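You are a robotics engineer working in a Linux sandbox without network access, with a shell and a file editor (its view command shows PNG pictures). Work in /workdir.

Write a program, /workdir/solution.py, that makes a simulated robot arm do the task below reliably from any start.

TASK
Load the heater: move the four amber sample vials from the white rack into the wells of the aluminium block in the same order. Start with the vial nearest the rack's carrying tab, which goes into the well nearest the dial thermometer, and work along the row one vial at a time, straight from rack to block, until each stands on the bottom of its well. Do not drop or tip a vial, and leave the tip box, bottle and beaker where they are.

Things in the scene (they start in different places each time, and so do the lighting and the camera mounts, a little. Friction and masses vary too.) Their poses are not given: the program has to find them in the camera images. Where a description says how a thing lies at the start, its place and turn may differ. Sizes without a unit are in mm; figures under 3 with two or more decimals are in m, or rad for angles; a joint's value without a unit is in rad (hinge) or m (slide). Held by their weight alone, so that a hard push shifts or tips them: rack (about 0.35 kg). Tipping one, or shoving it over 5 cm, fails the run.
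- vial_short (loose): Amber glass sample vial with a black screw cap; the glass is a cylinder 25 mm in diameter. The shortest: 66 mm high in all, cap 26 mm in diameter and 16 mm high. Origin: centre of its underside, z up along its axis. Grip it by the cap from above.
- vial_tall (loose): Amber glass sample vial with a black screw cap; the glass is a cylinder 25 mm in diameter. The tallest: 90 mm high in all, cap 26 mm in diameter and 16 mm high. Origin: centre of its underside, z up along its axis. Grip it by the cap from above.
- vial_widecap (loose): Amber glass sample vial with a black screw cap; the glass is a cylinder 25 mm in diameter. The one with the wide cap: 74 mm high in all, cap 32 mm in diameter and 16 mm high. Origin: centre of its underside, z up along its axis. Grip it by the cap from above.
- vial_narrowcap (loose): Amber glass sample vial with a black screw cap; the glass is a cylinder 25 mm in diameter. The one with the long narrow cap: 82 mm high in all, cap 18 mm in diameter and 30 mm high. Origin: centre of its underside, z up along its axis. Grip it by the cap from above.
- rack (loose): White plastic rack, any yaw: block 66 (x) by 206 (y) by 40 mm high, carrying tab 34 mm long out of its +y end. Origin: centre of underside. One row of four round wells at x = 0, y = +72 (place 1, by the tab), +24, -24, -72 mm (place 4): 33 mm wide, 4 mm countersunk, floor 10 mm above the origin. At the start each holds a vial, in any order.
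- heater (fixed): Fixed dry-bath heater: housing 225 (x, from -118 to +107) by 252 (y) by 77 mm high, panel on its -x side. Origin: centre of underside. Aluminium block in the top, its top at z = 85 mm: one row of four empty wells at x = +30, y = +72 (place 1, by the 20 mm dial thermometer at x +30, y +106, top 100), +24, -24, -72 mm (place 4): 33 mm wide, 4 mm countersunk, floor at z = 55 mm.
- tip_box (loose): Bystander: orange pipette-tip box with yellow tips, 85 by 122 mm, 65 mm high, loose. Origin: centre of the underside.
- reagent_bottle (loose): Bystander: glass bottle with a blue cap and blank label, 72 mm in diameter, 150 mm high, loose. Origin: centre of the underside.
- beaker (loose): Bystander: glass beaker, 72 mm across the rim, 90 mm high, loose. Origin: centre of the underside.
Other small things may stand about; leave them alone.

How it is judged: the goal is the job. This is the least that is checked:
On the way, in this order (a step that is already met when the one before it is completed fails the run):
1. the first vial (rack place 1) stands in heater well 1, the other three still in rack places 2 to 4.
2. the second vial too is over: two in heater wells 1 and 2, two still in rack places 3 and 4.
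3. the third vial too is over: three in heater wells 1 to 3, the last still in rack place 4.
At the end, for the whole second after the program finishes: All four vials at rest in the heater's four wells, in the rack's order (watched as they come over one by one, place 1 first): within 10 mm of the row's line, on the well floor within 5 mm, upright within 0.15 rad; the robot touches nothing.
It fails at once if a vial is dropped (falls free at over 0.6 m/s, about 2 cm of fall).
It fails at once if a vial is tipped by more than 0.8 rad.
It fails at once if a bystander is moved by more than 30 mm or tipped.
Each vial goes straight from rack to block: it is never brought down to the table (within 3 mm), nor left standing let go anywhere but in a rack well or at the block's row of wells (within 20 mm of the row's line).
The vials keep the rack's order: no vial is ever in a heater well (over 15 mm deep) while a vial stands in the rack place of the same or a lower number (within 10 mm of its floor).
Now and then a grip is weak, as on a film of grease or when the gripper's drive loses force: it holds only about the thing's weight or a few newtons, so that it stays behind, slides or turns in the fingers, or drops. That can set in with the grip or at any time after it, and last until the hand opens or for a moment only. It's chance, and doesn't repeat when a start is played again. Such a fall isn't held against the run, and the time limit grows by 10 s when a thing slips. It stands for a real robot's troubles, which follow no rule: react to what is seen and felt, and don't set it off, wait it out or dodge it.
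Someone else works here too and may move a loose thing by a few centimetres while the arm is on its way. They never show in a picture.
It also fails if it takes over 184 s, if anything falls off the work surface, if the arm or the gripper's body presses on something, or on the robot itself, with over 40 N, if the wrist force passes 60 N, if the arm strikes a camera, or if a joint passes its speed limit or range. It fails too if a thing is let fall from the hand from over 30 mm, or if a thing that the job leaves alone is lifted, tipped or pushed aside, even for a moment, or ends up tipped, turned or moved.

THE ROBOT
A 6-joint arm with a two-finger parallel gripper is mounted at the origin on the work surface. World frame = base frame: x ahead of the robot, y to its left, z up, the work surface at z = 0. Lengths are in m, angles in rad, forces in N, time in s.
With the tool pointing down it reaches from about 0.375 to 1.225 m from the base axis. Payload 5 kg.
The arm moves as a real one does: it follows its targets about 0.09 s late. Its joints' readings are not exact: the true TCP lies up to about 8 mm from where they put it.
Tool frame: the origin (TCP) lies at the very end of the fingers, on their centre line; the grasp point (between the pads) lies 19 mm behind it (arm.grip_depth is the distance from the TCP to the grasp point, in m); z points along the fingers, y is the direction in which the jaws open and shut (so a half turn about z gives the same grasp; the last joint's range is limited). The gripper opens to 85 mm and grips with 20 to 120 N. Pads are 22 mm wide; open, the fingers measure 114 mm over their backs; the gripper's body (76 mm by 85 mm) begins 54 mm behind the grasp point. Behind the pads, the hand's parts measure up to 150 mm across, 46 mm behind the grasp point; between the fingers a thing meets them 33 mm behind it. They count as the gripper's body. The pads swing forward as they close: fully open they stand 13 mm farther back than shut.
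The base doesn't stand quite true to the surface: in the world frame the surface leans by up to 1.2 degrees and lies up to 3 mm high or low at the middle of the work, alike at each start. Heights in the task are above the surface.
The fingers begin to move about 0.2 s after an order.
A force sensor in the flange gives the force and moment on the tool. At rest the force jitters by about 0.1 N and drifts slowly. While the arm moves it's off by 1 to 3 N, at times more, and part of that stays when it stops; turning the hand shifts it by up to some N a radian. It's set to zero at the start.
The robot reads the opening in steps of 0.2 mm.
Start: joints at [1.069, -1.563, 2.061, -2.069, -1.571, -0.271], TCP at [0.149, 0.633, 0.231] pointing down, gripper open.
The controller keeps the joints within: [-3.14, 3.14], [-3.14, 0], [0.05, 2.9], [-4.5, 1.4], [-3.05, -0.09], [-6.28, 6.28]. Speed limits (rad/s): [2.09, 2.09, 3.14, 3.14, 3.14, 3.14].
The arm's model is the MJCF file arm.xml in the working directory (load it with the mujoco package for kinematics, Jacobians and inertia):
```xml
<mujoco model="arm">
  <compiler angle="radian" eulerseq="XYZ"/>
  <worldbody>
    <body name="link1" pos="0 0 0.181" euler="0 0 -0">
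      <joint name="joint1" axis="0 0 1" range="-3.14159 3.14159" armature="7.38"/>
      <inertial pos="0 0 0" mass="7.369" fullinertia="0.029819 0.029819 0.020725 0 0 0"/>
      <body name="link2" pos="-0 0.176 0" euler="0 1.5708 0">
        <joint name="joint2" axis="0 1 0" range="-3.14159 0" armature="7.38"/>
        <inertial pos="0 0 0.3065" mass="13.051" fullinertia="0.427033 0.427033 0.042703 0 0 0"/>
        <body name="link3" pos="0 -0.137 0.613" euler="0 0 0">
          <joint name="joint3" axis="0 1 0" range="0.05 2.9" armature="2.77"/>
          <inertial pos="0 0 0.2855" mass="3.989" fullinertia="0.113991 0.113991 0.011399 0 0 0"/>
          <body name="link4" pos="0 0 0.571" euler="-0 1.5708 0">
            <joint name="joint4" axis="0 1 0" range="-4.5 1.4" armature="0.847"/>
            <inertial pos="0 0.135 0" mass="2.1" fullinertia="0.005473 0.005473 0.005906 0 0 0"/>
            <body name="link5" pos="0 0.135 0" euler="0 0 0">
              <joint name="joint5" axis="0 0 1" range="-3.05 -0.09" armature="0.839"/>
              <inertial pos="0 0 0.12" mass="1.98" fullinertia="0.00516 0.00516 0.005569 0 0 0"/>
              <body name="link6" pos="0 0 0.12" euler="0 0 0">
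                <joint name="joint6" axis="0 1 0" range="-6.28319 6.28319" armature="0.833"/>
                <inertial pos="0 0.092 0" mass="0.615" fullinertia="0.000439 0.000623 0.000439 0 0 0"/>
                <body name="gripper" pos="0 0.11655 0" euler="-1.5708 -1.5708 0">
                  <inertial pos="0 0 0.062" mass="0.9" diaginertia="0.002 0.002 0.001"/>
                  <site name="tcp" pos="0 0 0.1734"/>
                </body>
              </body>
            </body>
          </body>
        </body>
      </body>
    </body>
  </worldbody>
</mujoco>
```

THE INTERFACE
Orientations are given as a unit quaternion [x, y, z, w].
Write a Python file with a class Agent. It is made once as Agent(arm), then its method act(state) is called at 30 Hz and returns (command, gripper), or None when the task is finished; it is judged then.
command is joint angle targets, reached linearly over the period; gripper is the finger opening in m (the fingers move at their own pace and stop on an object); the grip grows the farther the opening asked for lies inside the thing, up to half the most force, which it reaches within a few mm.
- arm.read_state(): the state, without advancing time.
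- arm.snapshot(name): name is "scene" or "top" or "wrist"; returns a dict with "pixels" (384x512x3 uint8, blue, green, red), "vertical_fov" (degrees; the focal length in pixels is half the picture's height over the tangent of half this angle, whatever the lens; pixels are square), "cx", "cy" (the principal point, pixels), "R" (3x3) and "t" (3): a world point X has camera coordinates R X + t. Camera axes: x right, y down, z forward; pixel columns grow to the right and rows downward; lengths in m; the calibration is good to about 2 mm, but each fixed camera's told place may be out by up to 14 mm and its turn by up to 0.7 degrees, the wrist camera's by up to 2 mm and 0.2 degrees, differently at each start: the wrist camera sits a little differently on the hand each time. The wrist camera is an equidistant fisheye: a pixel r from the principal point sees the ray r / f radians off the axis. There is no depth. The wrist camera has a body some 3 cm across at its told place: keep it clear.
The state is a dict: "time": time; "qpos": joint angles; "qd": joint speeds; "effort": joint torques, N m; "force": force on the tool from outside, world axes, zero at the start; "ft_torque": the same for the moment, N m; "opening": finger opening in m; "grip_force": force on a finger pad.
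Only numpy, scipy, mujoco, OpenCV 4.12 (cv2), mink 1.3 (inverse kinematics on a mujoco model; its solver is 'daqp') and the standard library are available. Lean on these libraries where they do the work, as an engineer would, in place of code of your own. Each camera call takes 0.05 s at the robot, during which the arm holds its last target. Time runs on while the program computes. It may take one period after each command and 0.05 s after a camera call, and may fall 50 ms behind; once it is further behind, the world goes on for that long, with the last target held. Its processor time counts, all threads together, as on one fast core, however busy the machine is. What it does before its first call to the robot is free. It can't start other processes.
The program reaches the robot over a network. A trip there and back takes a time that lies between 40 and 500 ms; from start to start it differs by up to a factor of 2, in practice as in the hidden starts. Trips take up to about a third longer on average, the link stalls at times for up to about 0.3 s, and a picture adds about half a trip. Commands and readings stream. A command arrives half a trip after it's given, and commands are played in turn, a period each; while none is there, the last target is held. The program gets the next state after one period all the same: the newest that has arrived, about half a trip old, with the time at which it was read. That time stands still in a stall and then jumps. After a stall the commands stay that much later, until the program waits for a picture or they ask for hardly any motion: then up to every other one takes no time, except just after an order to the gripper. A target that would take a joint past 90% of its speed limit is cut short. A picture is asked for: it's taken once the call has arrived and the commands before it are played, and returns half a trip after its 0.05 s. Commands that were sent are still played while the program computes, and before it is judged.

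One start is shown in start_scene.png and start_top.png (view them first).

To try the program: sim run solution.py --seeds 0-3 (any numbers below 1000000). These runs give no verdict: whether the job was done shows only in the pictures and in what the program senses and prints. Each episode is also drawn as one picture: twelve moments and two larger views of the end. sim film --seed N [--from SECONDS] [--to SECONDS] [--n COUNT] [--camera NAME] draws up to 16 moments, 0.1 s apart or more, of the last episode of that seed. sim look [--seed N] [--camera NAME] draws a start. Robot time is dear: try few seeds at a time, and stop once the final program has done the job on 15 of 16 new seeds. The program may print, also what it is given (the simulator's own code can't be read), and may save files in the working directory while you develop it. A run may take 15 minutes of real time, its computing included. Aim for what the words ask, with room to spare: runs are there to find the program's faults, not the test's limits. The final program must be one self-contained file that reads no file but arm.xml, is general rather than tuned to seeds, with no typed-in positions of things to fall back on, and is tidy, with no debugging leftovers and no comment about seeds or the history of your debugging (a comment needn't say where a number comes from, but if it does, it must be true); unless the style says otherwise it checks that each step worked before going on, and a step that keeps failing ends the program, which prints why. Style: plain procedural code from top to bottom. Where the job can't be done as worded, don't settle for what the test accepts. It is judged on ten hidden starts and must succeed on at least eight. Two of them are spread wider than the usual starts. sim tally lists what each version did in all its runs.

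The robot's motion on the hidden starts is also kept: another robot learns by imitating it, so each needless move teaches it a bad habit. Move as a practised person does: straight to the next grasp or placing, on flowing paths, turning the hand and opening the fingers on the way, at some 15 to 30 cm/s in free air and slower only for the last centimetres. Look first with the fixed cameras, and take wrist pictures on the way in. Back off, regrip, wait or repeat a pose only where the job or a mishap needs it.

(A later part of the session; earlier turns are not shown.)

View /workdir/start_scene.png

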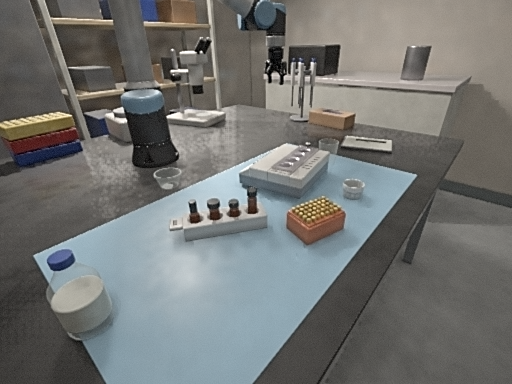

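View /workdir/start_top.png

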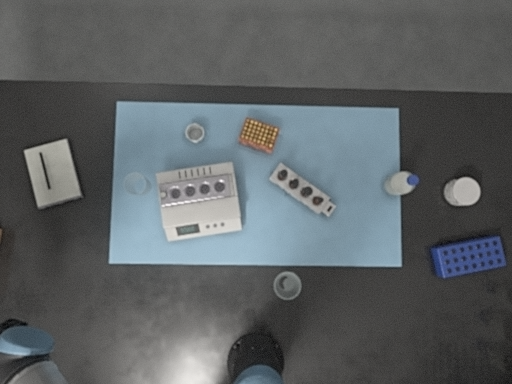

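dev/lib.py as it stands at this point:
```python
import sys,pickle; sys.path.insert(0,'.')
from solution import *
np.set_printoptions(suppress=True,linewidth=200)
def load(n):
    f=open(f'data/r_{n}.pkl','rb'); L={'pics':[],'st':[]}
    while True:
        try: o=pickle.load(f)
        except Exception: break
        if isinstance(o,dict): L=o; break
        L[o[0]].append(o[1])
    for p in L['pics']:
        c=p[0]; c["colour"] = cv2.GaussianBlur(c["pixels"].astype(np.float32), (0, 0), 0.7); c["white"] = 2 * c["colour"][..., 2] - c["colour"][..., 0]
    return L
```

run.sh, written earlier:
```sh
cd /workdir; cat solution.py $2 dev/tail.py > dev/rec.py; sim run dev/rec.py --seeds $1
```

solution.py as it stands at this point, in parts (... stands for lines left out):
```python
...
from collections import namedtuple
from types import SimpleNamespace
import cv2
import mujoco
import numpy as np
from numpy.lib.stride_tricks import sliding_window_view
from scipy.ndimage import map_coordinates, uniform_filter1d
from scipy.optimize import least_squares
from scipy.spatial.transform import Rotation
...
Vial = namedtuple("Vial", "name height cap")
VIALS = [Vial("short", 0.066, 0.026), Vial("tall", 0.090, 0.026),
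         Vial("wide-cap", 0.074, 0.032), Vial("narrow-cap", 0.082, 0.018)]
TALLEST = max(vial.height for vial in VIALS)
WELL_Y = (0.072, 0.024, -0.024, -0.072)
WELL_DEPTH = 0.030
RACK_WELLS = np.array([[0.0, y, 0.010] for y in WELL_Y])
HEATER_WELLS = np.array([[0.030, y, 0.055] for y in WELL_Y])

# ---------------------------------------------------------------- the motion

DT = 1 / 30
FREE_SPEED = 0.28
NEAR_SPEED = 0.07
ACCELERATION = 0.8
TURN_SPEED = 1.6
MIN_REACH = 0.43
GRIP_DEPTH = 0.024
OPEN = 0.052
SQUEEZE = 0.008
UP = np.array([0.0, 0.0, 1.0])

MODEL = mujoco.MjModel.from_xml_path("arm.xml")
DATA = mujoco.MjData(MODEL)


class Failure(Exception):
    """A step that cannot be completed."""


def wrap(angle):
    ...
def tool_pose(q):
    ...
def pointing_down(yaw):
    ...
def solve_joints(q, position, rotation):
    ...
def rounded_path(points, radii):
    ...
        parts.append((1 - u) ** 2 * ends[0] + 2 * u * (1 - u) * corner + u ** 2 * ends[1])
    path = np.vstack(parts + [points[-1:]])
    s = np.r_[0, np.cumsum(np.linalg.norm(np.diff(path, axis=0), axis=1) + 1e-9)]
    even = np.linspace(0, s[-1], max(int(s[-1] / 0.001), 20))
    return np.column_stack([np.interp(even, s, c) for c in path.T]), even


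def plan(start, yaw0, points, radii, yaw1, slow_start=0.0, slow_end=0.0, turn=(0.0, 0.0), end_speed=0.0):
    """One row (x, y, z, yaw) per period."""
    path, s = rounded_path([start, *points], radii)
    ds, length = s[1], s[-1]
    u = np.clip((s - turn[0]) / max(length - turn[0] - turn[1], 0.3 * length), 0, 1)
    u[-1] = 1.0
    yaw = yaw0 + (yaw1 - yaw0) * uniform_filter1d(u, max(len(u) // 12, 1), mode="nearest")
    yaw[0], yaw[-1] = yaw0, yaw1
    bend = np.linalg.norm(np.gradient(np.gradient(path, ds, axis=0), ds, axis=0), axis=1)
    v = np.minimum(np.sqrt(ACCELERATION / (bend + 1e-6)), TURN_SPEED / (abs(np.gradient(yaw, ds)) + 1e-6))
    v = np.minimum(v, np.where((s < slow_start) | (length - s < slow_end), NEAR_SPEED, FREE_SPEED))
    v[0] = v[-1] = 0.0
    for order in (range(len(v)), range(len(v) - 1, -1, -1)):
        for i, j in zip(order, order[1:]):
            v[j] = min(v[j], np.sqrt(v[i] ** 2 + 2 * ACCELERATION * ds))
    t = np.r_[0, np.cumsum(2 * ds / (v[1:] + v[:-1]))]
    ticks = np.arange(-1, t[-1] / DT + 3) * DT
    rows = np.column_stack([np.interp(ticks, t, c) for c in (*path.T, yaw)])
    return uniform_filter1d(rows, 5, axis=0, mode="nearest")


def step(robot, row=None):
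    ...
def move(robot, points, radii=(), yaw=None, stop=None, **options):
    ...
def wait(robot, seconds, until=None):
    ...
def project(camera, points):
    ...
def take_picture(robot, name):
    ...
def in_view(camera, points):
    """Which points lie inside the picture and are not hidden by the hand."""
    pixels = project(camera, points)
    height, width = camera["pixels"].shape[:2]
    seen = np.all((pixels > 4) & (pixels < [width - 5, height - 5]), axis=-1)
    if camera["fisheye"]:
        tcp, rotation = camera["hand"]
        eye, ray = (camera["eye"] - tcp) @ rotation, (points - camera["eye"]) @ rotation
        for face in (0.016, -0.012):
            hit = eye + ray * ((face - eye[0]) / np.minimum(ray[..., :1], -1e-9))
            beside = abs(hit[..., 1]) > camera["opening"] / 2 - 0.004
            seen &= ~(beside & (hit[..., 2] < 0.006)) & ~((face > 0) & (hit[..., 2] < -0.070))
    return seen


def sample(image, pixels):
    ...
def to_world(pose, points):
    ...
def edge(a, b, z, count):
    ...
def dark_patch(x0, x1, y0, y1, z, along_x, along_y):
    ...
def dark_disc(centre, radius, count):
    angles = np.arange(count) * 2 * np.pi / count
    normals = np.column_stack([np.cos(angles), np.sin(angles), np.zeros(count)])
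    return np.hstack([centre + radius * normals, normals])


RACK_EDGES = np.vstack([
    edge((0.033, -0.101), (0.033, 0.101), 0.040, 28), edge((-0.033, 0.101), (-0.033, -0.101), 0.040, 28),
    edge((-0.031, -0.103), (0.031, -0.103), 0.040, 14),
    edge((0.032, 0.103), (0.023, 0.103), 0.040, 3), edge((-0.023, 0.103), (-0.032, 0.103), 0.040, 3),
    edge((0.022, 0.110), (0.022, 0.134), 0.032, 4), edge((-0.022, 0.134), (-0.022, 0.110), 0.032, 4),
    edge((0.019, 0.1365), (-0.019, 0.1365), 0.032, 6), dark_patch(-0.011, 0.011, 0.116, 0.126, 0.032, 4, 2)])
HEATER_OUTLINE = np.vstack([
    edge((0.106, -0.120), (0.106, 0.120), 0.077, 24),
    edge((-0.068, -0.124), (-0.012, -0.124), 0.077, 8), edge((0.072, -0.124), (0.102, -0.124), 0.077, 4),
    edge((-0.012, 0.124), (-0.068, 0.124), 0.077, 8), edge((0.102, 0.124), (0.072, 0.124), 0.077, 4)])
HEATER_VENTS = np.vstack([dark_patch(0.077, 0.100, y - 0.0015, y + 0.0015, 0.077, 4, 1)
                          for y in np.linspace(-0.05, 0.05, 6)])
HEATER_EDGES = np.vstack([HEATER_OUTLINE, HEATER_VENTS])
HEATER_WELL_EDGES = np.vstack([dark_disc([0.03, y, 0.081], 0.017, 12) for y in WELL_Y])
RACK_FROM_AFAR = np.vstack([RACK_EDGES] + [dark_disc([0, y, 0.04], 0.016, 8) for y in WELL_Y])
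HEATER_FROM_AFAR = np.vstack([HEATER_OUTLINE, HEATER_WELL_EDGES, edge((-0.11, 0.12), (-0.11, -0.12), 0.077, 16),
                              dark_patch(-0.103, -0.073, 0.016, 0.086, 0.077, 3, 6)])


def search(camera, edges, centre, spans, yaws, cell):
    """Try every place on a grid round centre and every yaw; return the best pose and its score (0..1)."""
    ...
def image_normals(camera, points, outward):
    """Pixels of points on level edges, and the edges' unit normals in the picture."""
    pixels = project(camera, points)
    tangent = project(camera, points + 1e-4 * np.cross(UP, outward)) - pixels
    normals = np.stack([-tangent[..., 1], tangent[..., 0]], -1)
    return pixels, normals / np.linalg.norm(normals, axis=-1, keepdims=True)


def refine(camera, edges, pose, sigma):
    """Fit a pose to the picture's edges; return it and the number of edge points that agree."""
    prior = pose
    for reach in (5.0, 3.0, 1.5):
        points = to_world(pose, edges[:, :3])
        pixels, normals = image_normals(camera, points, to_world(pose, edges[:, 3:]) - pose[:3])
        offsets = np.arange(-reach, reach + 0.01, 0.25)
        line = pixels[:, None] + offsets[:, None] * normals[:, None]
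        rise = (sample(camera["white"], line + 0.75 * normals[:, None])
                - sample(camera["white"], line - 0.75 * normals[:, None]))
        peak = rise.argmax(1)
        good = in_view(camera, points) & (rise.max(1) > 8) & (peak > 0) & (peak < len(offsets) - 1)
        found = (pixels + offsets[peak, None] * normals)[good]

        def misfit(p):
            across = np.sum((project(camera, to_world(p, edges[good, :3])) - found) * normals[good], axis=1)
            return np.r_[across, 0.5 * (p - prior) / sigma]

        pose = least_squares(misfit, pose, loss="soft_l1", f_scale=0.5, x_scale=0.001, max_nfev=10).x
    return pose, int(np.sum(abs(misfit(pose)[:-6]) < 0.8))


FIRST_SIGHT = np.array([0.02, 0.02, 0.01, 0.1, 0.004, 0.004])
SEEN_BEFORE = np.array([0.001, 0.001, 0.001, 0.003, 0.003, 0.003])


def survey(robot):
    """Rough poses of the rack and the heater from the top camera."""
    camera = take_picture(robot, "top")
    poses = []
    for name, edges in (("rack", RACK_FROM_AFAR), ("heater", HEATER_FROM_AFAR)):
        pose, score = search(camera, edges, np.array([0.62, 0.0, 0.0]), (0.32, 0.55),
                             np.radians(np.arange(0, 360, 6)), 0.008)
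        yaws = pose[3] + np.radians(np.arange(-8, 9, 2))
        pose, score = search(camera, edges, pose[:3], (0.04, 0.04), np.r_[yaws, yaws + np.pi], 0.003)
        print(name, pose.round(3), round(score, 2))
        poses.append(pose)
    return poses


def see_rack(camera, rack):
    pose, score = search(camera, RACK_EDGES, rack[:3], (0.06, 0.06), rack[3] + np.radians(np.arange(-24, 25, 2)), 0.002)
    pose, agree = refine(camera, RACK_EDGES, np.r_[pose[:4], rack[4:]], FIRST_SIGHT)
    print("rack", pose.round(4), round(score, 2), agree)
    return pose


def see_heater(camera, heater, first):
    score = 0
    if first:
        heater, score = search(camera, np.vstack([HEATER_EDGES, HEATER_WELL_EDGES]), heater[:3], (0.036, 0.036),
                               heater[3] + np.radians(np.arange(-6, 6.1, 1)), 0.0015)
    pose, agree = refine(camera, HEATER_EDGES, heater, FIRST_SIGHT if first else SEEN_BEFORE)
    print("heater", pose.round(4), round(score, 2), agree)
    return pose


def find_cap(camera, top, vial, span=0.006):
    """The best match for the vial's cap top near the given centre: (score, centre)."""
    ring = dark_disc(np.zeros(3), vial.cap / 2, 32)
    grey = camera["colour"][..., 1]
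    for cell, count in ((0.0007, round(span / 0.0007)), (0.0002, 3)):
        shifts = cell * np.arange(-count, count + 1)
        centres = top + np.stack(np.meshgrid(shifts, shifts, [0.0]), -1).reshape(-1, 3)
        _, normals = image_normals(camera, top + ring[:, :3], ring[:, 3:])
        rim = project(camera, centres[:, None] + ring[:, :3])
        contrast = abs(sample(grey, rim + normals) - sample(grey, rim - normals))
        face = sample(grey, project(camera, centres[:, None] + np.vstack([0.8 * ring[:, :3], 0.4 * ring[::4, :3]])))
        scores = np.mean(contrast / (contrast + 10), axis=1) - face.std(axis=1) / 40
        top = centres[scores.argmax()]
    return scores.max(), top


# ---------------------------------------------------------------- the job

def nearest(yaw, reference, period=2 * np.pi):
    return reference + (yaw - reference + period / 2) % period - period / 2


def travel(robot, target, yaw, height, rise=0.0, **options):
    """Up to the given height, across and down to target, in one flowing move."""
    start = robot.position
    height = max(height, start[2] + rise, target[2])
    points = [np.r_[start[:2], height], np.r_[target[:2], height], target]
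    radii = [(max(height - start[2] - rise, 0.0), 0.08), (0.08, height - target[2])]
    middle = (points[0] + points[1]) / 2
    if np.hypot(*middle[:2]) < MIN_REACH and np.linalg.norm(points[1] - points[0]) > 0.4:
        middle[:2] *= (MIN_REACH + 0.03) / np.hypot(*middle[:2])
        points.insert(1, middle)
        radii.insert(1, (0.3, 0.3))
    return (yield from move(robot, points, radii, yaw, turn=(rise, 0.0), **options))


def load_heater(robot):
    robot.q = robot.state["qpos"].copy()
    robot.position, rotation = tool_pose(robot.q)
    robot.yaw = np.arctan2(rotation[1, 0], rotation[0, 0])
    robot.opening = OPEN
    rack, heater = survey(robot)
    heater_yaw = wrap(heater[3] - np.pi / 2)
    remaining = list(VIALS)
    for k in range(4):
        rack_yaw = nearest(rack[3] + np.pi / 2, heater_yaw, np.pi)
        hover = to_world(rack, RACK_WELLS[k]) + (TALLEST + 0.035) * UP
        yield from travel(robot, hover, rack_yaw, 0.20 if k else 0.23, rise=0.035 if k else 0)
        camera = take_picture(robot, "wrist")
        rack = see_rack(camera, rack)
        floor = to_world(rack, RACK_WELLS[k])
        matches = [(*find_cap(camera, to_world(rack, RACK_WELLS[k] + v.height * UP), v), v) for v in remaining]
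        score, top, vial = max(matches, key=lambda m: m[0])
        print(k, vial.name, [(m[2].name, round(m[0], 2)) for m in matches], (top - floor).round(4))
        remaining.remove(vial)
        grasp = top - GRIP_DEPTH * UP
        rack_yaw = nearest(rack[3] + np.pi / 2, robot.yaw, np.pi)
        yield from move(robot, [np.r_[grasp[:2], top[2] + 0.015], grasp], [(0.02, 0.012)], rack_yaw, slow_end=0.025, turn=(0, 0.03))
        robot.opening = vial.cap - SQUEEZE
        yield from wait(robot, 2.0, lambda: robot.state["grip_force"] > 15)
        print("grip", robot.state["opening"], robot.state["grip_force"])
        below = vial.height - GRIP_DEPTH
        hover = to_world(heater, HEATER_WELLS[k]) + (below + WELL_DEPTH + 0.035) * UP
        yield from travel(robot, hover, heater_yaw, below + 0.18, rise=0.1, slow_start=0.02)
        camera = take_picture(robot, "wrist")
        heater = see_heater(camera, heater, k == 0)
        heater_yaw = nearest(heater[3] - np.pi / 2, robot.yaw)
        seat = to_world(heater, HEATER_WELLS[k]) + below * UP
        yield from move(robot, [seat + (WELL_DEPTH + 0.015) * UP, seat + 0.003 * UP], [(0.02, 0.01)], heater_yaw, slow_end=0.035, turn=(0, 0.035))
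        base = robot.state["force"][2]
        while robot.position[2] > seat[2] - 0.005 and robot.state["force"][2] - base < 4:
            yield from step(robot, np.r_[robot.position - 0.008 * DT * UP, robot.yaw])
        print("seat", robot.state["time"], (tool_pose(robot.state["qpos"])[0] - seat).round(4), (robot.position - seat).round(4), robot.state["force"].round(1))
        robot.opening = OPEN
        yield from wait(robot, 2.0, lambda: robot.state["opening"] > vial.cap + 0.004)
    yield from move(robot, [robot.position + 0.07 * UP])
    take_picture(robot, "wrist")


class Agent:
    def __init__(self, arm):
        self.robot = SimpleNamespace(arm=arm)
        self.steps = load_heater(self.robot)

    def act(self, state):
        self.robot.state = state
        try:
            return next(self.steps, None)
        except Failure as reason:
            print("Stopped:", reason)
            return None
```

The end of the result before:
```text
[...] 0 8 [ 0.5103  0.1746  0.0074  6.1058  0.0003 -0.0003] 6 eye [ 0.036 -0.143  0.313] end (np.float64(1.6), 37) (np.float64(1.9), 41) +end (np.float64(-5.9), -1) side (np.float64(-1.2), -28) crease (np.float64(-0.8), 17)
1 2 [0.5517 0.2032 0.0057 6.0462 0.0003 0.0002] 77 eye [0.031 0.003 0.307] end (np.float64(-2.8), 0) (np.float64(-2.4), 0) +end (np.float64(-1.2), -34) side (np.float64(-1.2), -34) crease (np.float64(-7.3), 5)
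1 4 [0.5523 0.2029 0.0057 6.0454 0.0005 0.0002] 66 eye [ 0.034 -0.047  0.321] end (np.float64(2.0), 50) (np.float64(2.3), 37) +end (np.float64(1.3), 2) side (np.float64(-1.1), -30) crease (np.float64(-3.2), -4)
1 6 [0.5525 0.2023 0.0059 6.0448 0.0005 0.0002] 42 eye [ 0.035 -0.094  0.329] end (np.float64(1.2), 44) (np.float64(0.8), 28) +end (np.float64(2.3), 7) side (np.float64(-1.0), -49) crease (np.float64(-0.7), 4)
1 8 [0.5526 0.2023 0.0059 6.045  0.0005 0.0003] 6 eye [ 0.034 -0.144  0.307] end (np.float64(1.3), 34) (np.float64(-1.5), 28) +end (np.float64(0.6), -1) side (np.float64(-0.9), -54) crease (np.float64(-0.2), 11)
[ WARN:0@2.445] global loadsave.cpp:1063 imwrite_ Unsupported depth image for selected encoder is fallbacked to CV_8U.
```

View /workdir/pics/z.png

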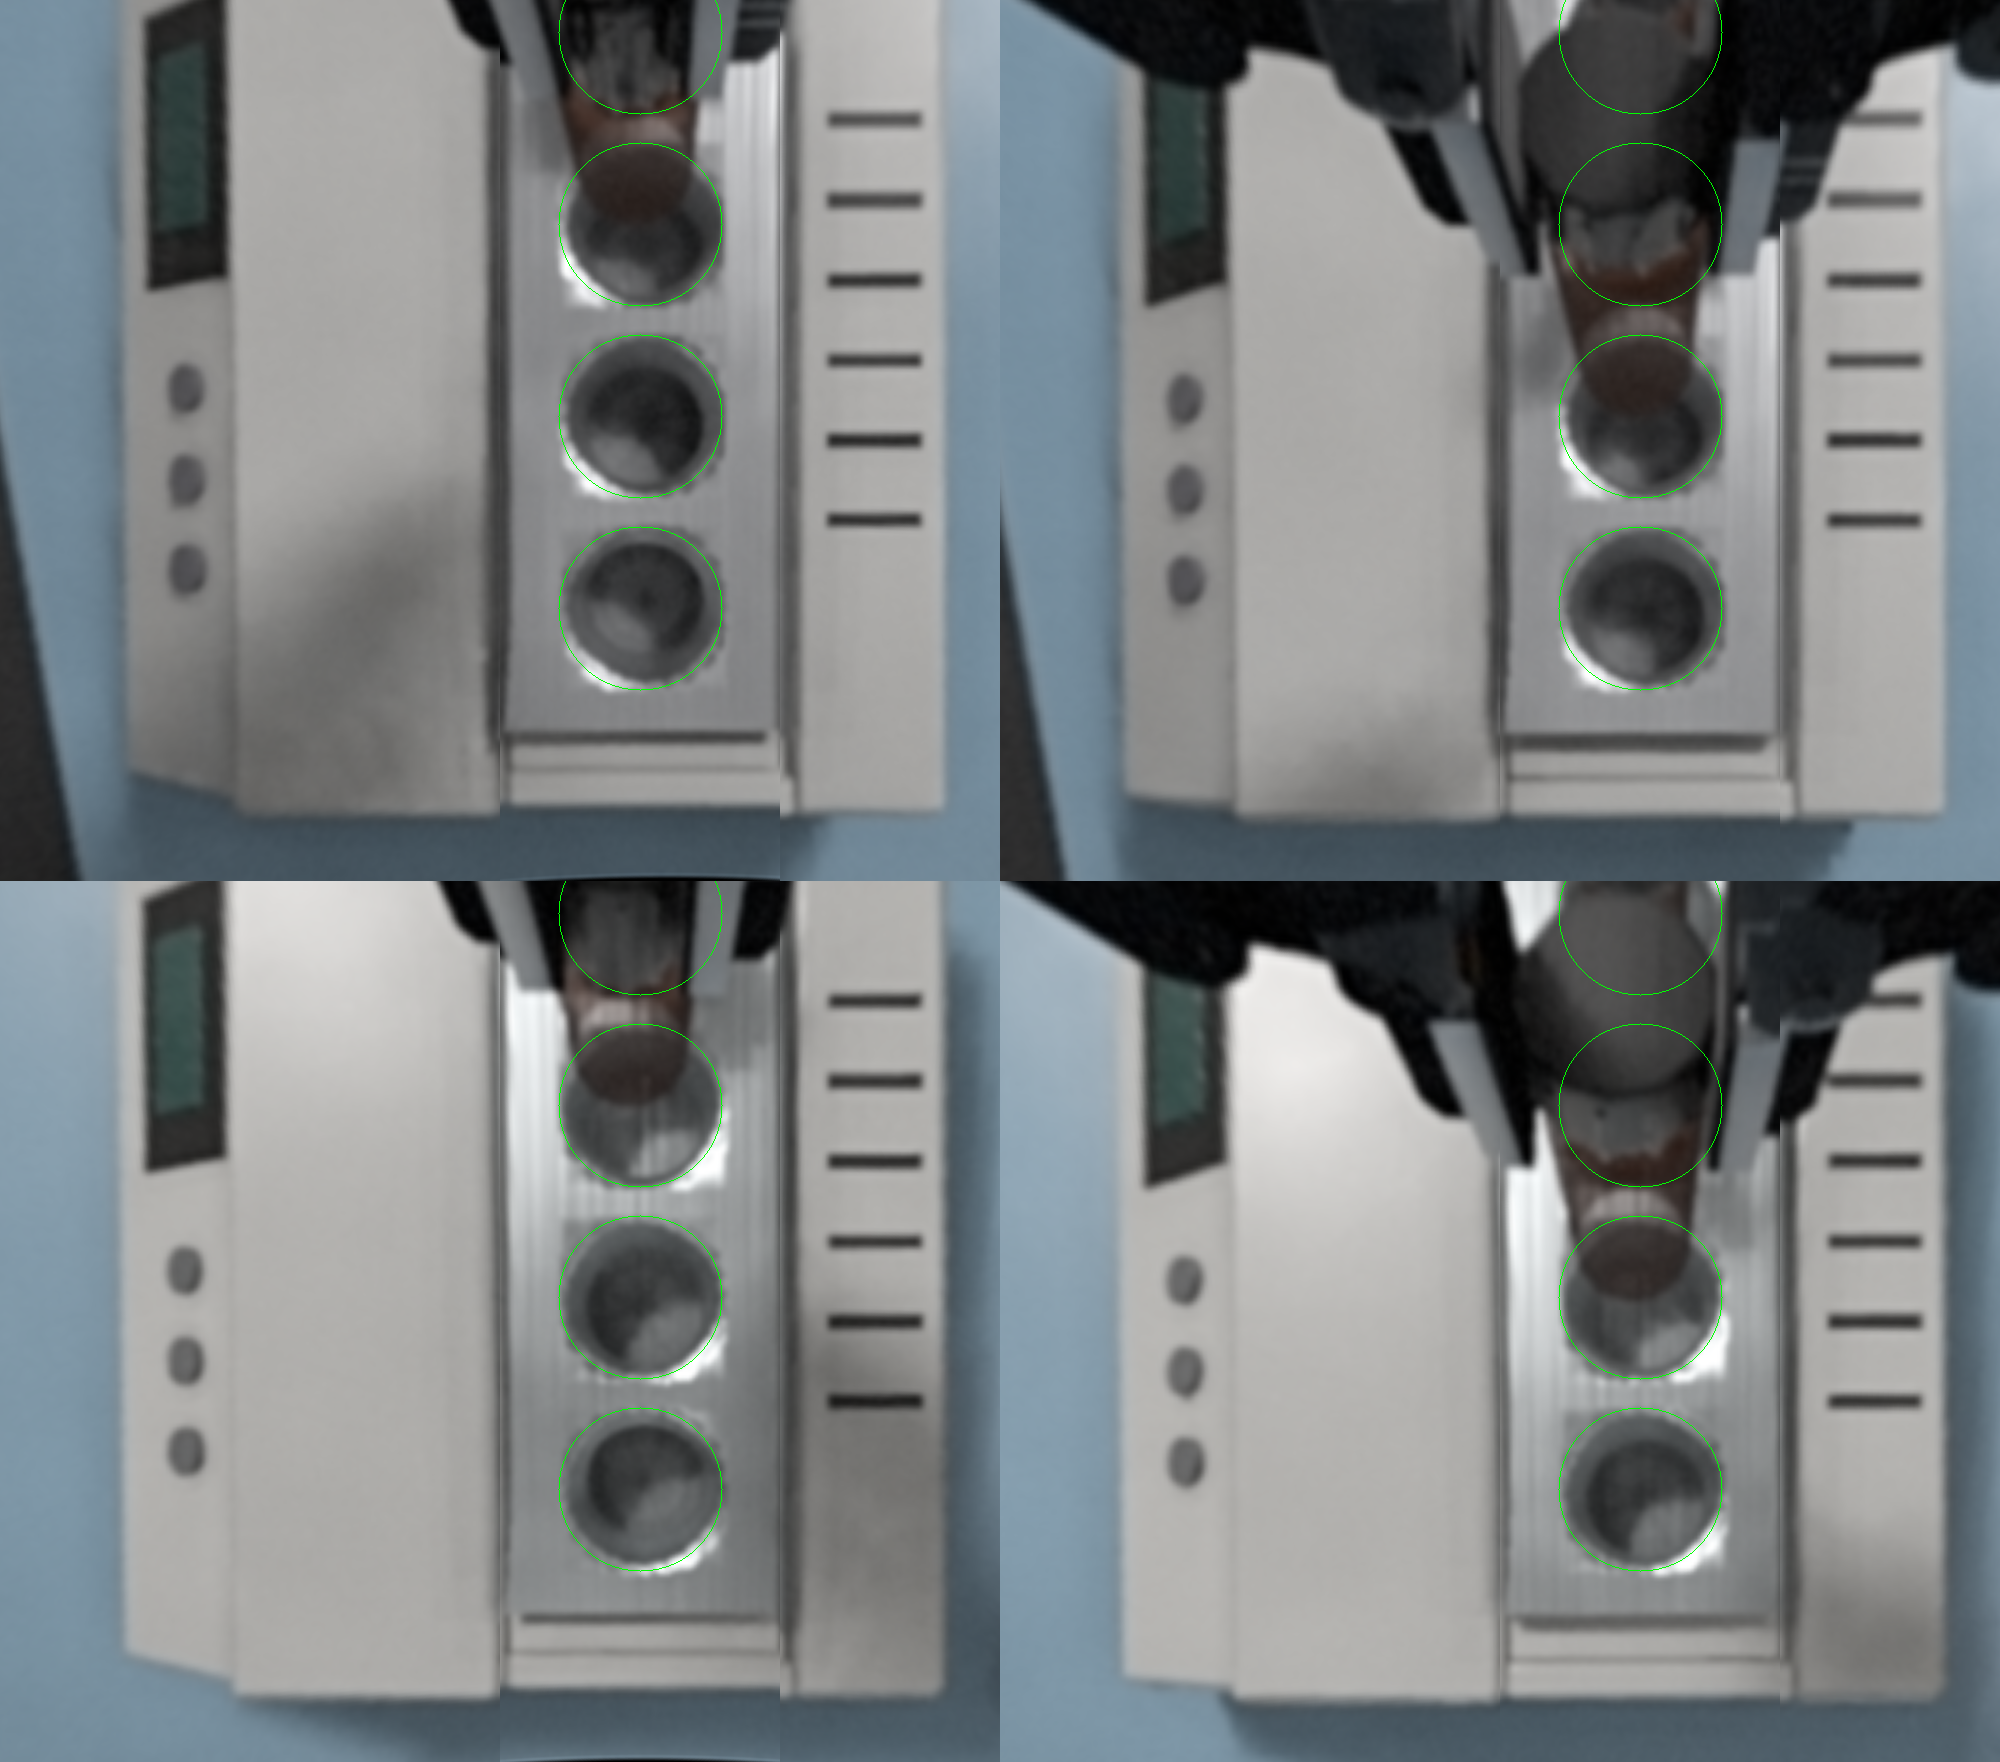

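```bash
cd /workdir; cat > dev/held.py <<'E'
from lib import *
def best_cap(camera,centres,vial):
    ring = dark_disc(np.zeros(3), vial.cap / 2, 32); grey = camera["colour"][..., 1]
    _, normals = image_normals(camera, centres.mean(0) + ring[:, :3], ring[:, 3:])
    rim = project(camera, centres[:, None] + ring[:, :3])
    contrast = abs(sample(grey, rim + normals) - sample(grey, rim - normals))
    face = sample(grey, project(camera, centres[:, None] + np.vstack([0.8 * ring[:, :3], 0.4 * ring[::4, :3]])))
    return np.mean(contrast / (contrast + 10), axis=1) - face.std(axis=1) / 40
rows=[]
for n,ks in ((0,(0,3,1,2)),(1,(2,3,1,0))):
    L=load(n); row=[]
    for i,k in zip((2,4,6,8),ks):
        c=L['pics'][i][0]; v=VIALS[k]; p,R=c['hand']
        g=np.stack(np.meshgrid([0],np.arange(-.004,.0041,.0003),np.arange(-.034,0,.0005)),-1).reshape(-1,3)
        s=best_cap(c,p+g@R.T,v); b=g[s.argmax()]; print(n,v.name,b.round(4),s.max().round(2),s[abs(g[:,2]-b[2])>.004].max().round(2))
        im=cv2.resize((255*(c['pixels'][180:320,210:330]/255)**.6).astype(np.uint8),None,fx=4,fy=4,interpolation=cv2.INTER_CUBIC)
        for dz,r in ((0,v.cap/2),(v.height,.0125)):
          for u in project(c,dark_disc(p+R@b-dz*UP,r,24)[:,:3]): cv2.circle(im,tuple(((u-[210,180]+.5)*4).astype(int)),1,(0,255,0),-1)
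        row.append(im)
    rows.append(np.hstack(row))
cv2.imwrite('pics/z.png',np.vstack(rows))
E
python dev/held.py
```

View /workdir/pics/z.png

```text
0 short [ 0.      0.0008 -0.024 ] 0.17 0.04
0 narrow-cap [ 0.      0.0002 -0.0235] 0.19 0.06
0 tall [ 0.      0.0014 -0.025 ] 0.16 0.08
0 wide-cap [ 0.      0.0017 -0.025 ] 0.18 0.06
1 wide-cap [ 0.     -0.0007 -0.023 ] 0.16 0.04
1 narrow-cap [ 0.     -0.0019 -0.028 ] 0.21 0.06
1 tall [ 0.     -0.0004 -0.0245] 0.13 0.1
1 short [ 0.     -0.0025 -0.009 ] 0.14 0.13
```

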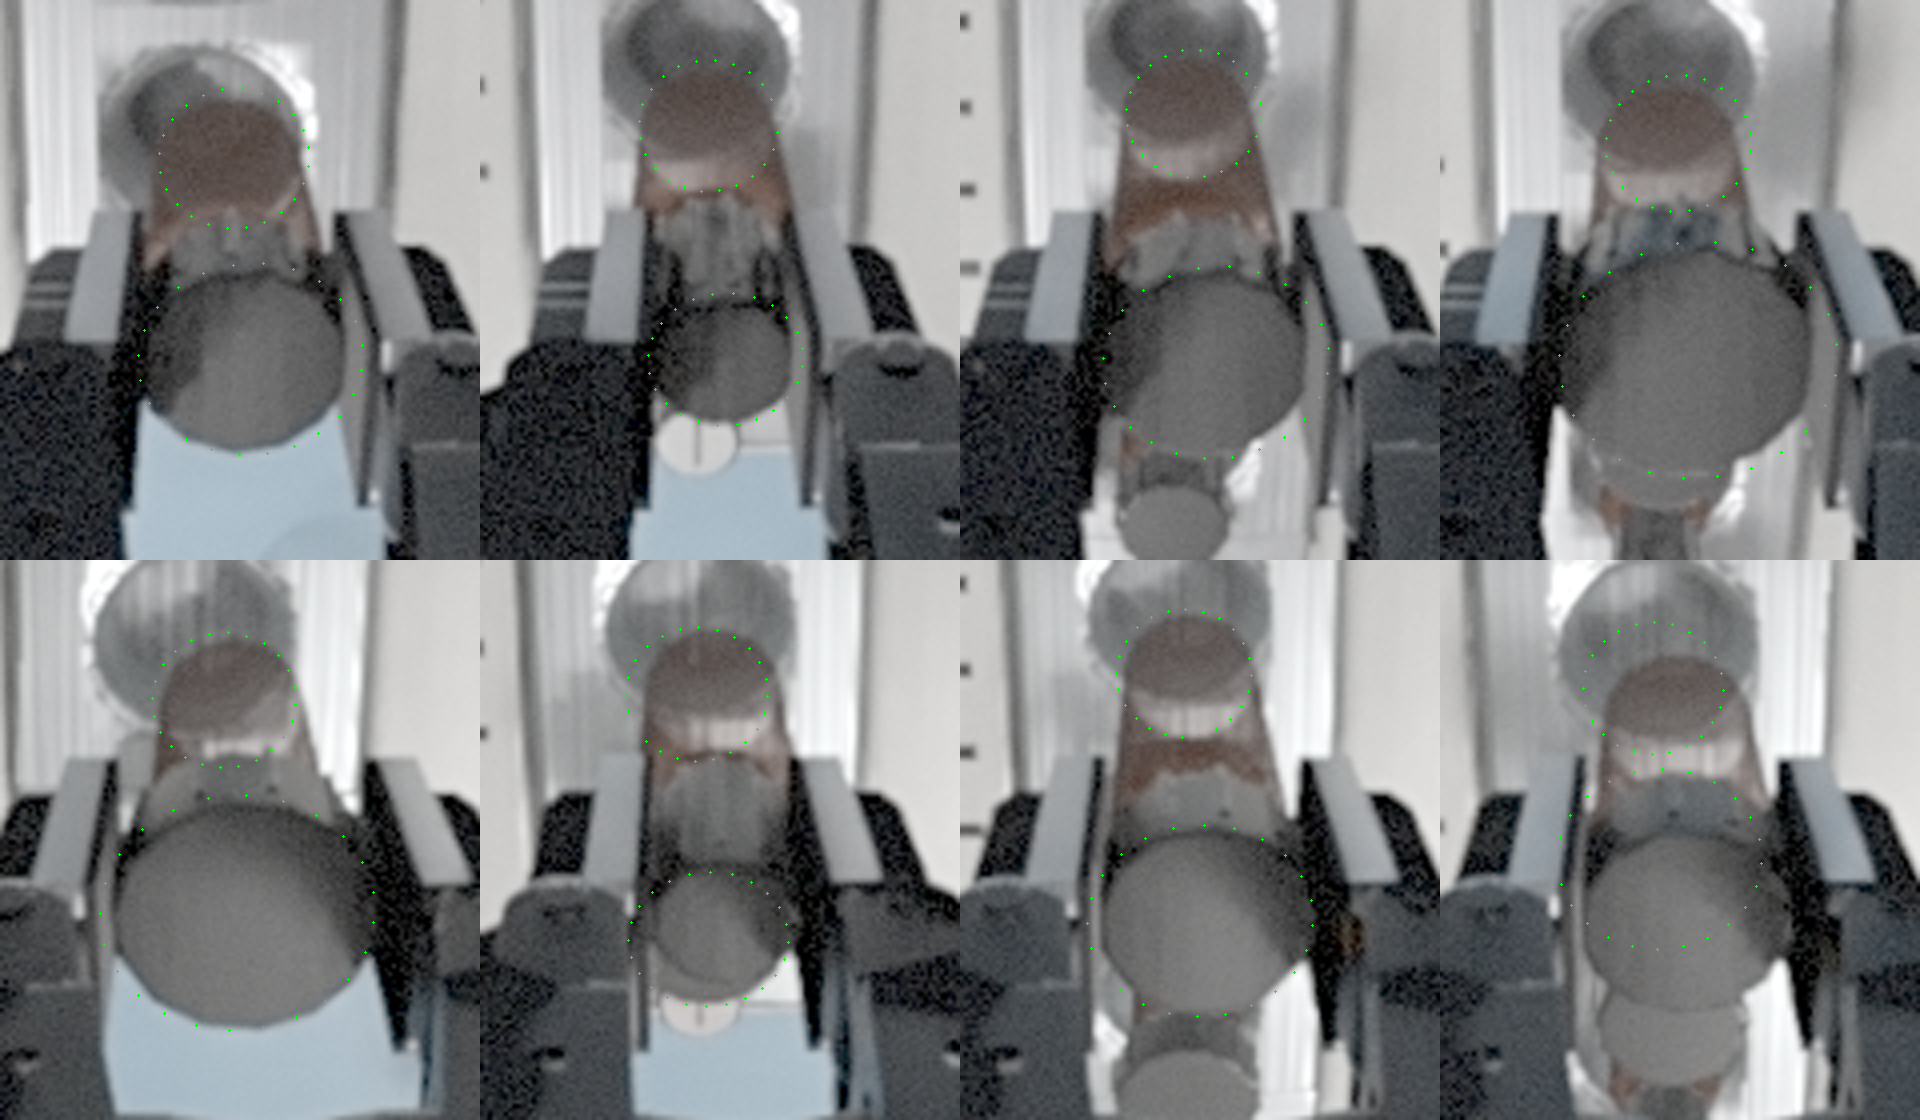

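```bash
cd /workdir; python - <<'E'
s=open('solution.py').read()
def rep(a,b):
    global s
    assert s.count(a)==1,a
    s=s.replace(a,b)
def between(a,b,new):
    global s
    i=s.index(a); j=s.index(b,i); s=s[:i]+new+s[j:]
rep("OPEN = 0.052\nSQUEEZE = 0.008","OPEN = 0.052\nSQUEEZE = 0.0008\nFINGER_DELAY = 0.2\nCREEP_SPEED = 0.004\nTOUCH = 4.0\nBUMP = 12.0\nATTEMPTS = 4")
rep(", end_speed=0.0","")
between("def move(","def wait(",'''def move(robot, points, radii=(), yaw=None, stop=None, grip=None, **options):
    """Follow a path; brake and return False if stop() turns true. Reach the end with the jaws going to grip."""
    rows = plan(robot.position, robot.yaw, points, radii, robot.yaw if yaw is None else yaw, **options)
    for i, row in enumerate(rows):
        if grip is not None and (len(rows) - i) * DT <= FINGER_DELAY:
            robot.opening = grip
        yield from step(robot, row)
        if stop and stop():
            speed = np.linalg.norm(row[:3] - rows[max(i - 1, 0), :3]) / DT
            for ahead in i + np.cumsum(np.linspace(1, 0, 2 + int(speed / BRAKING / DT))[1:]):
                yield from step(robot, [np.interp(ahead, np.arange(len(rows)), c) for c in rows.T])
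            return False
    return True


def sensed_position(robot):
    return tool_pose(robot.state["qpos"])[0]


def caught_up(robot):
    """Whether the newest reading shows the arm at its last target."""
    return np.linalg.norm(sensed_position(robot) - robot.position) < 0.0004


''')
rep("TURN_SPEED =","BRAKING = 1.2\nTURN_SPEED =")
rep('''            beside = abs(hit[..., 1]) > camera["opening"] / 2 - 0.004
            seen &= ~(beside & (hit[..., 2] < 0.006)) & ~((face > 0) & (hit[..., 2] < -0.070))
''','''            outside, ahead = abs(hit[..., 1]) - camera["opening"] / 2, hit[..., 2]
            pad = (outside > -0.004) & (outside < 0.018) & (ahead < 0.005)
            linkage = (outside > -0.004) & (ahead < -0.012)
            seen &= ~(pad | linkage | ((face > 0) & (ahead < -0.070)))
''')
rep("HEATER_EDGES = np.vstack([HEATER_OUTLINE, HEATER_VENTS])","HEATER_EDGES = np.vstack([HEATER_BACK, HEATER_VENTS])")
rep('''HEATER_OUTLINE = np.vstack([
    edge((0.106, -0.120), (0.106, 0.120), 0.077, 24),
''','''HEATER_BACK = edge((0.106, -0.120), (0.106, 0.120), 0.077, 24)
HEATER_OUTLINE = np.vstack([
    HEATER_BACK,
''')
between("FIRST_SIGHT =","class Agent",'''def survey(robot):
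    """Rough poses of the rack and the heater, from the top camera."""
    camera = take_picture(robot, "top")
    poses = []
    for name, edges in (("rack", RACK_FROM_AFAR), ("heater", HEATER_FROM_AFAR)):
        pose, _ = search(camera, edges, np.array([0.62, 0.0, 0.0]), (0.32, 0.55),
                         np.radians(np.arange(0, 360, 6)), 0.008)
        yaws = pose[3] + np.radians(np.arange(-8, 9, 2))
        pose, score = search(camera, edges, pose[:3], (0.04, 0.04), np.r_[yaws, yaws + np.pi], 0.003)
        print(name, pose.round(3), round(score, 2))
        if score < 0.35:
            raise Failure(f"the top camera does not show the {name}")
        poses.append(pose)
    return poses


def see_rack(camera, rack):
    """The rack's pose in a wrist picture, even if it was moved by some centimetres; None if not found."""
    yaws = rack[3] + np.radians(np.arange(-30, 31, 2))
    pose, score = search(camera, RACK_EDGES, rack[:3], (0.07, 0.07), yaws, 0.002)
    pose, agree = refine(camera, RACK_EDGES, pose)
    print("rack", pose.round(4), round(score, 2), agree)
    return pose if agree >= 30 else None


def see_heater(camera, heater):
    """The heater's pose in a wrist picture; None if not found."""
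    yaws = heater[3] + np.radians(np.arange(-6, 7))
    pose, score = search(camera, HEATER_FROM_NEAR, heater[:3], (0.036, 0.036), yaws, 0.0015)
    pose, agree = refine(camera, HEATER_EDGES, pose)
    print("heater", pose.round(4), round(score, 2), agree)
    return pose if agree >= 45 else None


def find_cap(camera, top, vial):
    """The best match for the top of the vial's cap near the given point: (score, centre)."""
    ring = dark_disc(np.zeros(3), vial.cap / 2, 32)
    face_points = np.vstack([0.8 * ring[:, :3], 0.4 * ring[::4, :3]])
    grey = camera["colour"][..., 1]
    for cell, count in ((0.0007, 9), (0.0002, 3)):
        shifts = cell * np.arange(-count, count + 1)
        centres = top + np.stack(np.meshgrid(shifts, shifts, [0.0]), -1).reshape(-1, 3)
        _, normals = image_normals(camera, top + ring[:, :3], ring[:, 3:])
        rim = project(camera, centres[:, None] + ring[:, :3])
        contrast = abs(sample(grey, rim + normals) - sample(grey, rim - normals))
        face = sample(grey, project(camera, centres[:, None] + face_points))
        scores = np.mean(contrast / (contrast + 10), axis=1) - face.std(axis=1) / 40
        top = centres[scores.argmax()]
    return scores.max(), top


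def amber(camera, floor):
    """How amber the picture is where the glass of a vial on this well's floor would show."""
    around = dark_disc(floor + 0.025 * UP, 0.008, 12)[:, :3]
    pixels = project(camera, np.vstack([around, around + 0.012 * UP]))
    red, green = (sample(camera["colour"][..., channel], pixels) for channel in (2, 1))
    return np.percentile((red - green) / (red + green + 20), 75)


def see_vial(camera, holder, well, candidates):
    """Which of the candidates stands in the well, and the top of its cap; None if the well is empty."""
    matches = [(*find_cap(camera, to_world(holder, well + v.height * UP), v), v) for v in candidates]
    score, top, vial = max(matches, key=lambda match: match[0])
    colour = amber(camera, to_world(holder, well))
    print("  vial", vial.name, [round(float(m[0]), 2) for m in matches], round(colour, 3), (top - to_world(holder, well)).round(4))
    return (vial, top) if score > 0.3 and colour > 0.03 else None


# ---------------------------------------------------------------- the job

def nearest(yaw, reference, period=2 * np.pi):
    return reference + (yaw - reference + period / 2) % period - period / 2


def travel(robot, target, yaw, height, rise=0.0, sink=0.0, **options):
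    """Up to the given height, across and down to target in one flowing move, plumb for rise and sink."""
    start = robot.position
    if np.linalg.norm((target - start)[:2]) < 0.03:
        height = 0.0
    height = max(height, start[2] + rise, target[2] + sink)
    points = [np.r_[start[:2], height], np.r_[target[:2], height], target]
    radii = [(height - start[2] - rise, 0.08), (0.08, height - target[2] - sink)]
    middle = (points[0] + points[1]) / 2
    if np.hypot(*middle[:2]) < MIN_REACH and np.linalg.norm(points[1] - points[0]) > 0.4:
        middle[:2] *= (MIN_REACH + 0.03) / np.hypot(*middle[:2])
        points.insert(1, middle)
        radii.insert(1, (0.3, 0.3))
    return (yield from move(robot, points, radii, yaw, turn=(rise, sink), **options))


def heater_yaw(scene):
    """Jaws across the row, camera over the wells still to be filled."""
    return wrap(scene.heater[3] - np.pi / 2)


def rack_yaw(scene):
    """Jaws across the row, with the least turn to the heater."""
    return nearest(scene.rack[3] + np.pi / 2, heater_yaw(scene), np.pi)


def holding(robot):
    return robot.state["grip_force"] > 0.05


def look_in_rack(robot, scene, place):
    """Go above a rack place and look; return (vial, top of its cap), or None if it is empty."""
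    robot.opening = OPEN
    for lift in (0.0, 0.0, 0.05):
        hover = to_world(scene.rack, RACK_WELLS[place]) + (TALLEST + 0.035 + lift) * UP
        rise = np.clip(hover[2] + 0.01 - robot.position[2], 0.0, 0.035)
        yield from travel(robot, hover, rack_yaw(scene), max(robot.position[2], scene.rack[2] + CRUISE), rise)
        camera = take_picture(robot, "wrist")
        rack = see_rack(camera, scene.rack)
        if rack is None:
            continue
        scene.rack = rack
        ring = dark_disc(to_world(rack, RACK_WELLS[place] + TALLEST * UP), 0.016, 8)[:, :3]
        if in_view(camera, ring).all():
            return see_vial(camera, rack, RACK_WELLS[place], scene.waiting)
    raise Failure("the wrist camera does not find the rack")


def grasp(robot, scene, vial, top):
    """Down round the cap and close; return whether it is held."""
    target = top - GRIP_DEPTH * UP
    aside = np.linalg.norm((target - robot.position)[:2])
    corner = np.r_[top[:2], min(top[2] + 0.015 + 1.5 * aside, robot.position[2])]
    rest = robot.state["force"]
    yaw = nearest(scene.rack[3] + np.pi / 2, robot.yaw, np.pi)
    if not (yield from move(robot, [corner, target], [(0.02, corner[2] - top[2] - 0.003)], yaw,
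                            stop=lambda: robot.state["force"][2] - rest[2] > BUMP,
                            grip=vial.cap - SQUEEZE, slow_end=0.025, turn=(0.0, 0.03))):
        return False
    yield from wait(robot, 1.5, lambda: robot.state["grip_force"] > 3)
    print("  grip", robot.state["time"], robot.state["opening"], round(robot.state["grip_force"], 1))
    return holding(robot) and abs(robot.state["opening"] - vial.cap) < 0.003


def set_down(robot, scene, place, vial):
    """Carry the vial into its well until it meets the floor; return whether the floor was felt."""
    below = vial.height - GRIP_DEPTH
    height = scene.heater[2] + CRUISE + below
    rise = max(scene.rack[2] + 0.055 + below - robot.position[2], 0.0)
    slow_start = 0.012
    if not scene.heater_seen:
        hover = to_world(scene.heater, HEATER_WELLS[place]) + (below + WELL_DEPTH + 0.045) * UP
        if not (yield from travel(robot, hover, heater_yaw(scene), height, rise, slow_start=slow_start,
                                  stop=lambda: not holding(robot))):
            return False
        heater = see_heater(take_picture(robot, "wrist"), scene.heater)
        if heater is None:
            raise Failure("the wrist camera does not find the heater")
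        scene.heater, scene.heater_seen = heater, True
        height = rise = slow_start = 0.0
    seat = to_world(scene.heater, HEATER_WELLS[place]) + below * UP
    free = [robot.state["force"][2]]

    def pressing(limit):
        if sensed_position(robot)[2] > seat[2] + WELL_DEPTH + 0.025:
            free.append(robot.state["force"][2])
        return robot.state["force"][2] - np.median(free[-8:]) > limit

    def over(limit):
        return not holding(robot) or pressing(limit)

    if (yield from travel(robot, seat - 0.001 * UP, heater_yaw(scene), height, rise, WELL_DEPTH + 0.025,
                          slow_start=slow_start, slow_end=WELL_DEPTH + 0.005,
                          stop=lambda: not holding(robot) or (robot.position[2] < seat[2] + WELL_DEPTH + 0.025 and pressing(BUMP) or pressing(99)))):
        yield from wait(robot, 1.0, lambda: over(TOUCH) or caught_up(robot))
        while not over(TOUCH) and robot.position[2] > seat[2] - 0.006:
            yield from step(robot, np.r_[robot.position - CREEP_SPEED * DT * UP, robot.yaw])
    error = sensed_position(robot)[2] - seat[2]
    print("  seat", robot.state["time"], round(error, 4), round(robot.position[2] - seat[2], 4), robot.state["force"].round(1), round(np.median(free[-8:]), 1), robot.state["grip_force"])
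    if holding(robot) and error > 0.024:
        raise Failure("the vial met the block outside its well")
    if pressing(TOUCH) and abs(error) < 0.004:
        scene.heater[2] += error - 0.0005
    return holding(robot) and pressing(TOUCH)


def look_in_heater(robot, scene, place, vial):
    """Go above a heater well and look; return whether the vial stands in it."""
    hover = to_world(scene.heater, HEATER_WELLS[place]) + (TALLEST + 0.025) * UP
    yield from travel(robot, hover, heater_yaw(scene), scene.heater[2] + CRUISE, max(hover[2] - robot.position[2], 0))
    return see_vial(take_picture(robot, "wrist"), scene.heater, HEATER_WELLS[place], [vial]) is not None


def transfer(robot, scene, place):
    """Bring the vial of one rack place into the heater well of the same number."""
    for _ in range(ATTEMPTS):
        found = yield from look_in_rack(robot, scene, place)
        if found is None:
            raise Failure(f"no vial stands in rack place {place + 1}")
        vial, top = found
        if not (yield from grasp(robot, scene, vial, top)):
            print(f"The grasp of the {vial.name} vial missed; looking again.")
            continue
        seated = yield from set_down(robot, scene, place, vial)
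        at_heater = np.linalg.norm((sensed_position(robot) - to_world(scene.heater, HEATER_WELLS[place]))[:2]) < 0.03
        robot.opening = OPEN
        yield from wait(robot, FINGER_DELAY)
        if seated or (at_heater and (yield from look_in_heater(robot, scene, place, vial))):
            return vial
        print(f"The {vial.name} vial slipped from the fingers.", robot.state["time"])
    raise Failure(f"vial {place + 1} did not reach its well in {ATTEMPTS} attempts")


def load_heater(robot):
    robot.q = robot.state["qpos"].copy()
    robot.position, rotation = tool_pose(robot.q)
    robot.yaw = np.arctan2(rotation[1, 0], rotation[0, 0])
    rack, heater = survey(robot)
    scene = SimpleNamespace(rack=rack, heater=heater, heater_seen=False, waiting=list(VIALS))
    for place in range(len(VIALS)):
        vial = yield from transfer(robot, scene, place)
        scene.waiting.remove(vial)
        print(f"The {vial.name} vial stands in well {place + 1}.")
    print((yield from look_in_heater(robot, scene, place, vial)))


''')
rep("def refine(camera, edges, pose, sigma):","def refine(camera, edges, pose):")
rep("    prior = pose\n","    prior, sigma = pose, np.array([0.02, 0.02, 0.01, 0.1, 0.008, 0.008])\n")
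rep("RACK_FROM_AFAR =","HEATER_FROM_NEAR = np.vstack([HEATER_OUTLINE, HEATER_VENTS, HEATER_WELL_EDGES])\nRACK_FROM_AFAR =")
rep("MIN_REACH = 0.43","MIN_REACH = 0.43\nCRUISE = 0.175")
open('solution.py','w').write(s)
E
bash dev/run.sh 4,6,7,8 2>&1 || bash dev/run.sh 6-9
```

```text
seed 4: ran (15.43 s, 0.23 s of it while the program computed)
  peaks (forces smoothed over 0.04 s; joint_speed as a share of its limit): {'wrist_N': 26.58, 'joint_speed': 0.25}
  printed:
    LOG 4
    rack [0.639 0.163 0.    3.63  0.    0.   ] 0.62
    heater [ 0.521 -0.192  0.     6.109  0.     0.   ] 0.63
    rack [ 0.6544  0.1593  0.001   3.65   -0.0022 -0.0021] 0.44 54
      vial narrow-cap [0.1, -0.44, -0.25, 0.63] 0.06 [ 0.001  -0.0012  0.082 ]
      grip 6.3083 0.017475 11.6
    heater [ 0.5388 -0.2005  0.001   6.1172  0.0032  0.01  ] 0.47 76
      seat 11.3833 -0.0023 -0.0039 [3.3 5.3 6.3] 1.5 13.560808449983597
    The narrow-cap vial stands in well 1.
    rack [0.6542 0.1601 0.0022 3.6472 0.0068 0.0053] 0.6 68
      vial wide-cap [0.35, 0.46, 0.65] 0.003 [ 0.0002 -0.0026  0.074 ]
    Stopped: no vial stands in rack place 2
seed 6: ran (5.71 s, 0.39 s of it while the program computed)
  peaks (forces smoothed over 0.04 s; joint_speed as a share of its limit): {'wrist_N': 2.55, 'joint_speed': 0.39}
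  printed:
    LOG 3
    rack [0.575 0.251 0.    5.515 0.    0.   ] 0.58
    heater [ 0.556 -0.189  0.    -0.07   0.     0.   ] 0.57
    rack [ 0.584   0.2547  0.0077  5.4905  0.0178 -0.0114] 0.57 70
      vial short [0.68, -0.61, -0.11, 0.41] 0.009 [-0.0032 -0.0021  0.066 ]
    Stopped: no vial stands in rack place 1
seed 7: ran (26.12 s, 0.22 s of it while the program computed)
  peaks (forces smoothed over 0.04 s; joint_speed as a share of its limit): {'wrist_N': 26.14, 'joint_speed': 0.37}
  printed:
    LOG 5
    rack [ 0.577 -0.269  0.     4.573  0.     0.   ] 0.59
    heater [0.535 0.205 0.    0.175 0.    0.   ] 0.58
    rack [ 0.5795 -0.2724  0.0006  4.5531  0.002   0.0038] 0.49 64
      vial tall [0.25, 0.64, 0.14, 0.33] 0.106 [-0.0006  0.      0.09  ]
      grip 6.975 0.025397 11.1
    heater [ 0.5432  0.2094  0.0074  0.1534  0.0034 -0.0037] 0.42 81
      seat 12.3833 -0.0004 -0.001 [-5.7 -3.9 11.1] 0.1 12.403033375740051
    The tall vial stands in well 1.
    rack [ 0.5799 -0.2727  0.0013  4.5541  0.0018  0.0017] 0.61 72
      vial narrow-cap [-0.0, -0.4, 0.53] 0.101 [ 0.0001 -0.0008  0.082 ]
      grip 17.3083 0.017475 10.4
      seat 21.4083 0.0005 -0.001 [-6.6 -5.  23.4] -0.5 13.693802207708359
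    The narrow-cap vial stands in well 2.
    rack [ 0.5796 -0.2728  0.0017  4.5536  0.0047 -0.0017] 0.66 82
      vial short [0.6, -0.13] 0.018 [ 0.0004 -0.0019  0.066 ]
    Stopped: no vial stands in rack place 3
seed 8: ran (22.56 s, 0.23 s of it while the program computed)
  peaks (forces smoothed over 0.04 s; joint_speed as a share of its limit): {'wrist_N': 22.1, 'joint_speed': 0.46}
  printed:
    LOG 2
    rack [0.524 0.267 0.    1.815 0.    0.   ] 0.62
    heater [ 0.551 -0.203  0.     6.213  0.     0.   ] 0.62
    rack [ 0.5264  0.2716  0.0075  1.8031  0.0018 -0.0074] 0.48 62
      vial short [0.61, 0.07, -0.05, 0.38] 0.053 [ 0.0002 -0.0003  0.066 ]
      grip 5.4417 0.025397 10.9
    heater [ 0.5555 -0.1988  0.002   6.2126  0.004   0.0044] 0.5 74
      seat 9.8917 -0.0004 -0.001 [3.1 9.6 8.9] 1.5 12.760198144242167
    The short vial stands in well 1.
    rack [ 0.5256  0.2718  0.0075  1.8039 -0.0013 -0.0021] 0.59 71
      vial tall [0.6, 0.19, 0.34] 0.108 [-0.0009 -0.0025  0.09  ]
      grip 14.275 0.025397 11.4
      seat 18.125 0.0006 -0.001 [3.1 9.7 9.1] -0.2 12.73149938264396
    The tall vial stands in well 2.
    rack [0.5257 0.2727 0.0083 1.8035 0.0124 0.001 ] 0.67 83
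      vial wide-cap [0.61, 0.3] 0.004 [-0.0011 -0.0009  0.074 ]
    Stopped: no vial stands in rack place 3
seed 4 drawn, picture: /workdir/pics/film_11_4.png
seed 6 drawn, picture: /workdir/pics/film_11_6.png
seed 7 drawn, picture: /workdir/pics/film_11_7.png
seed 8 drawn, picture: /workdir/pics/film_11_8.png
4 run
```

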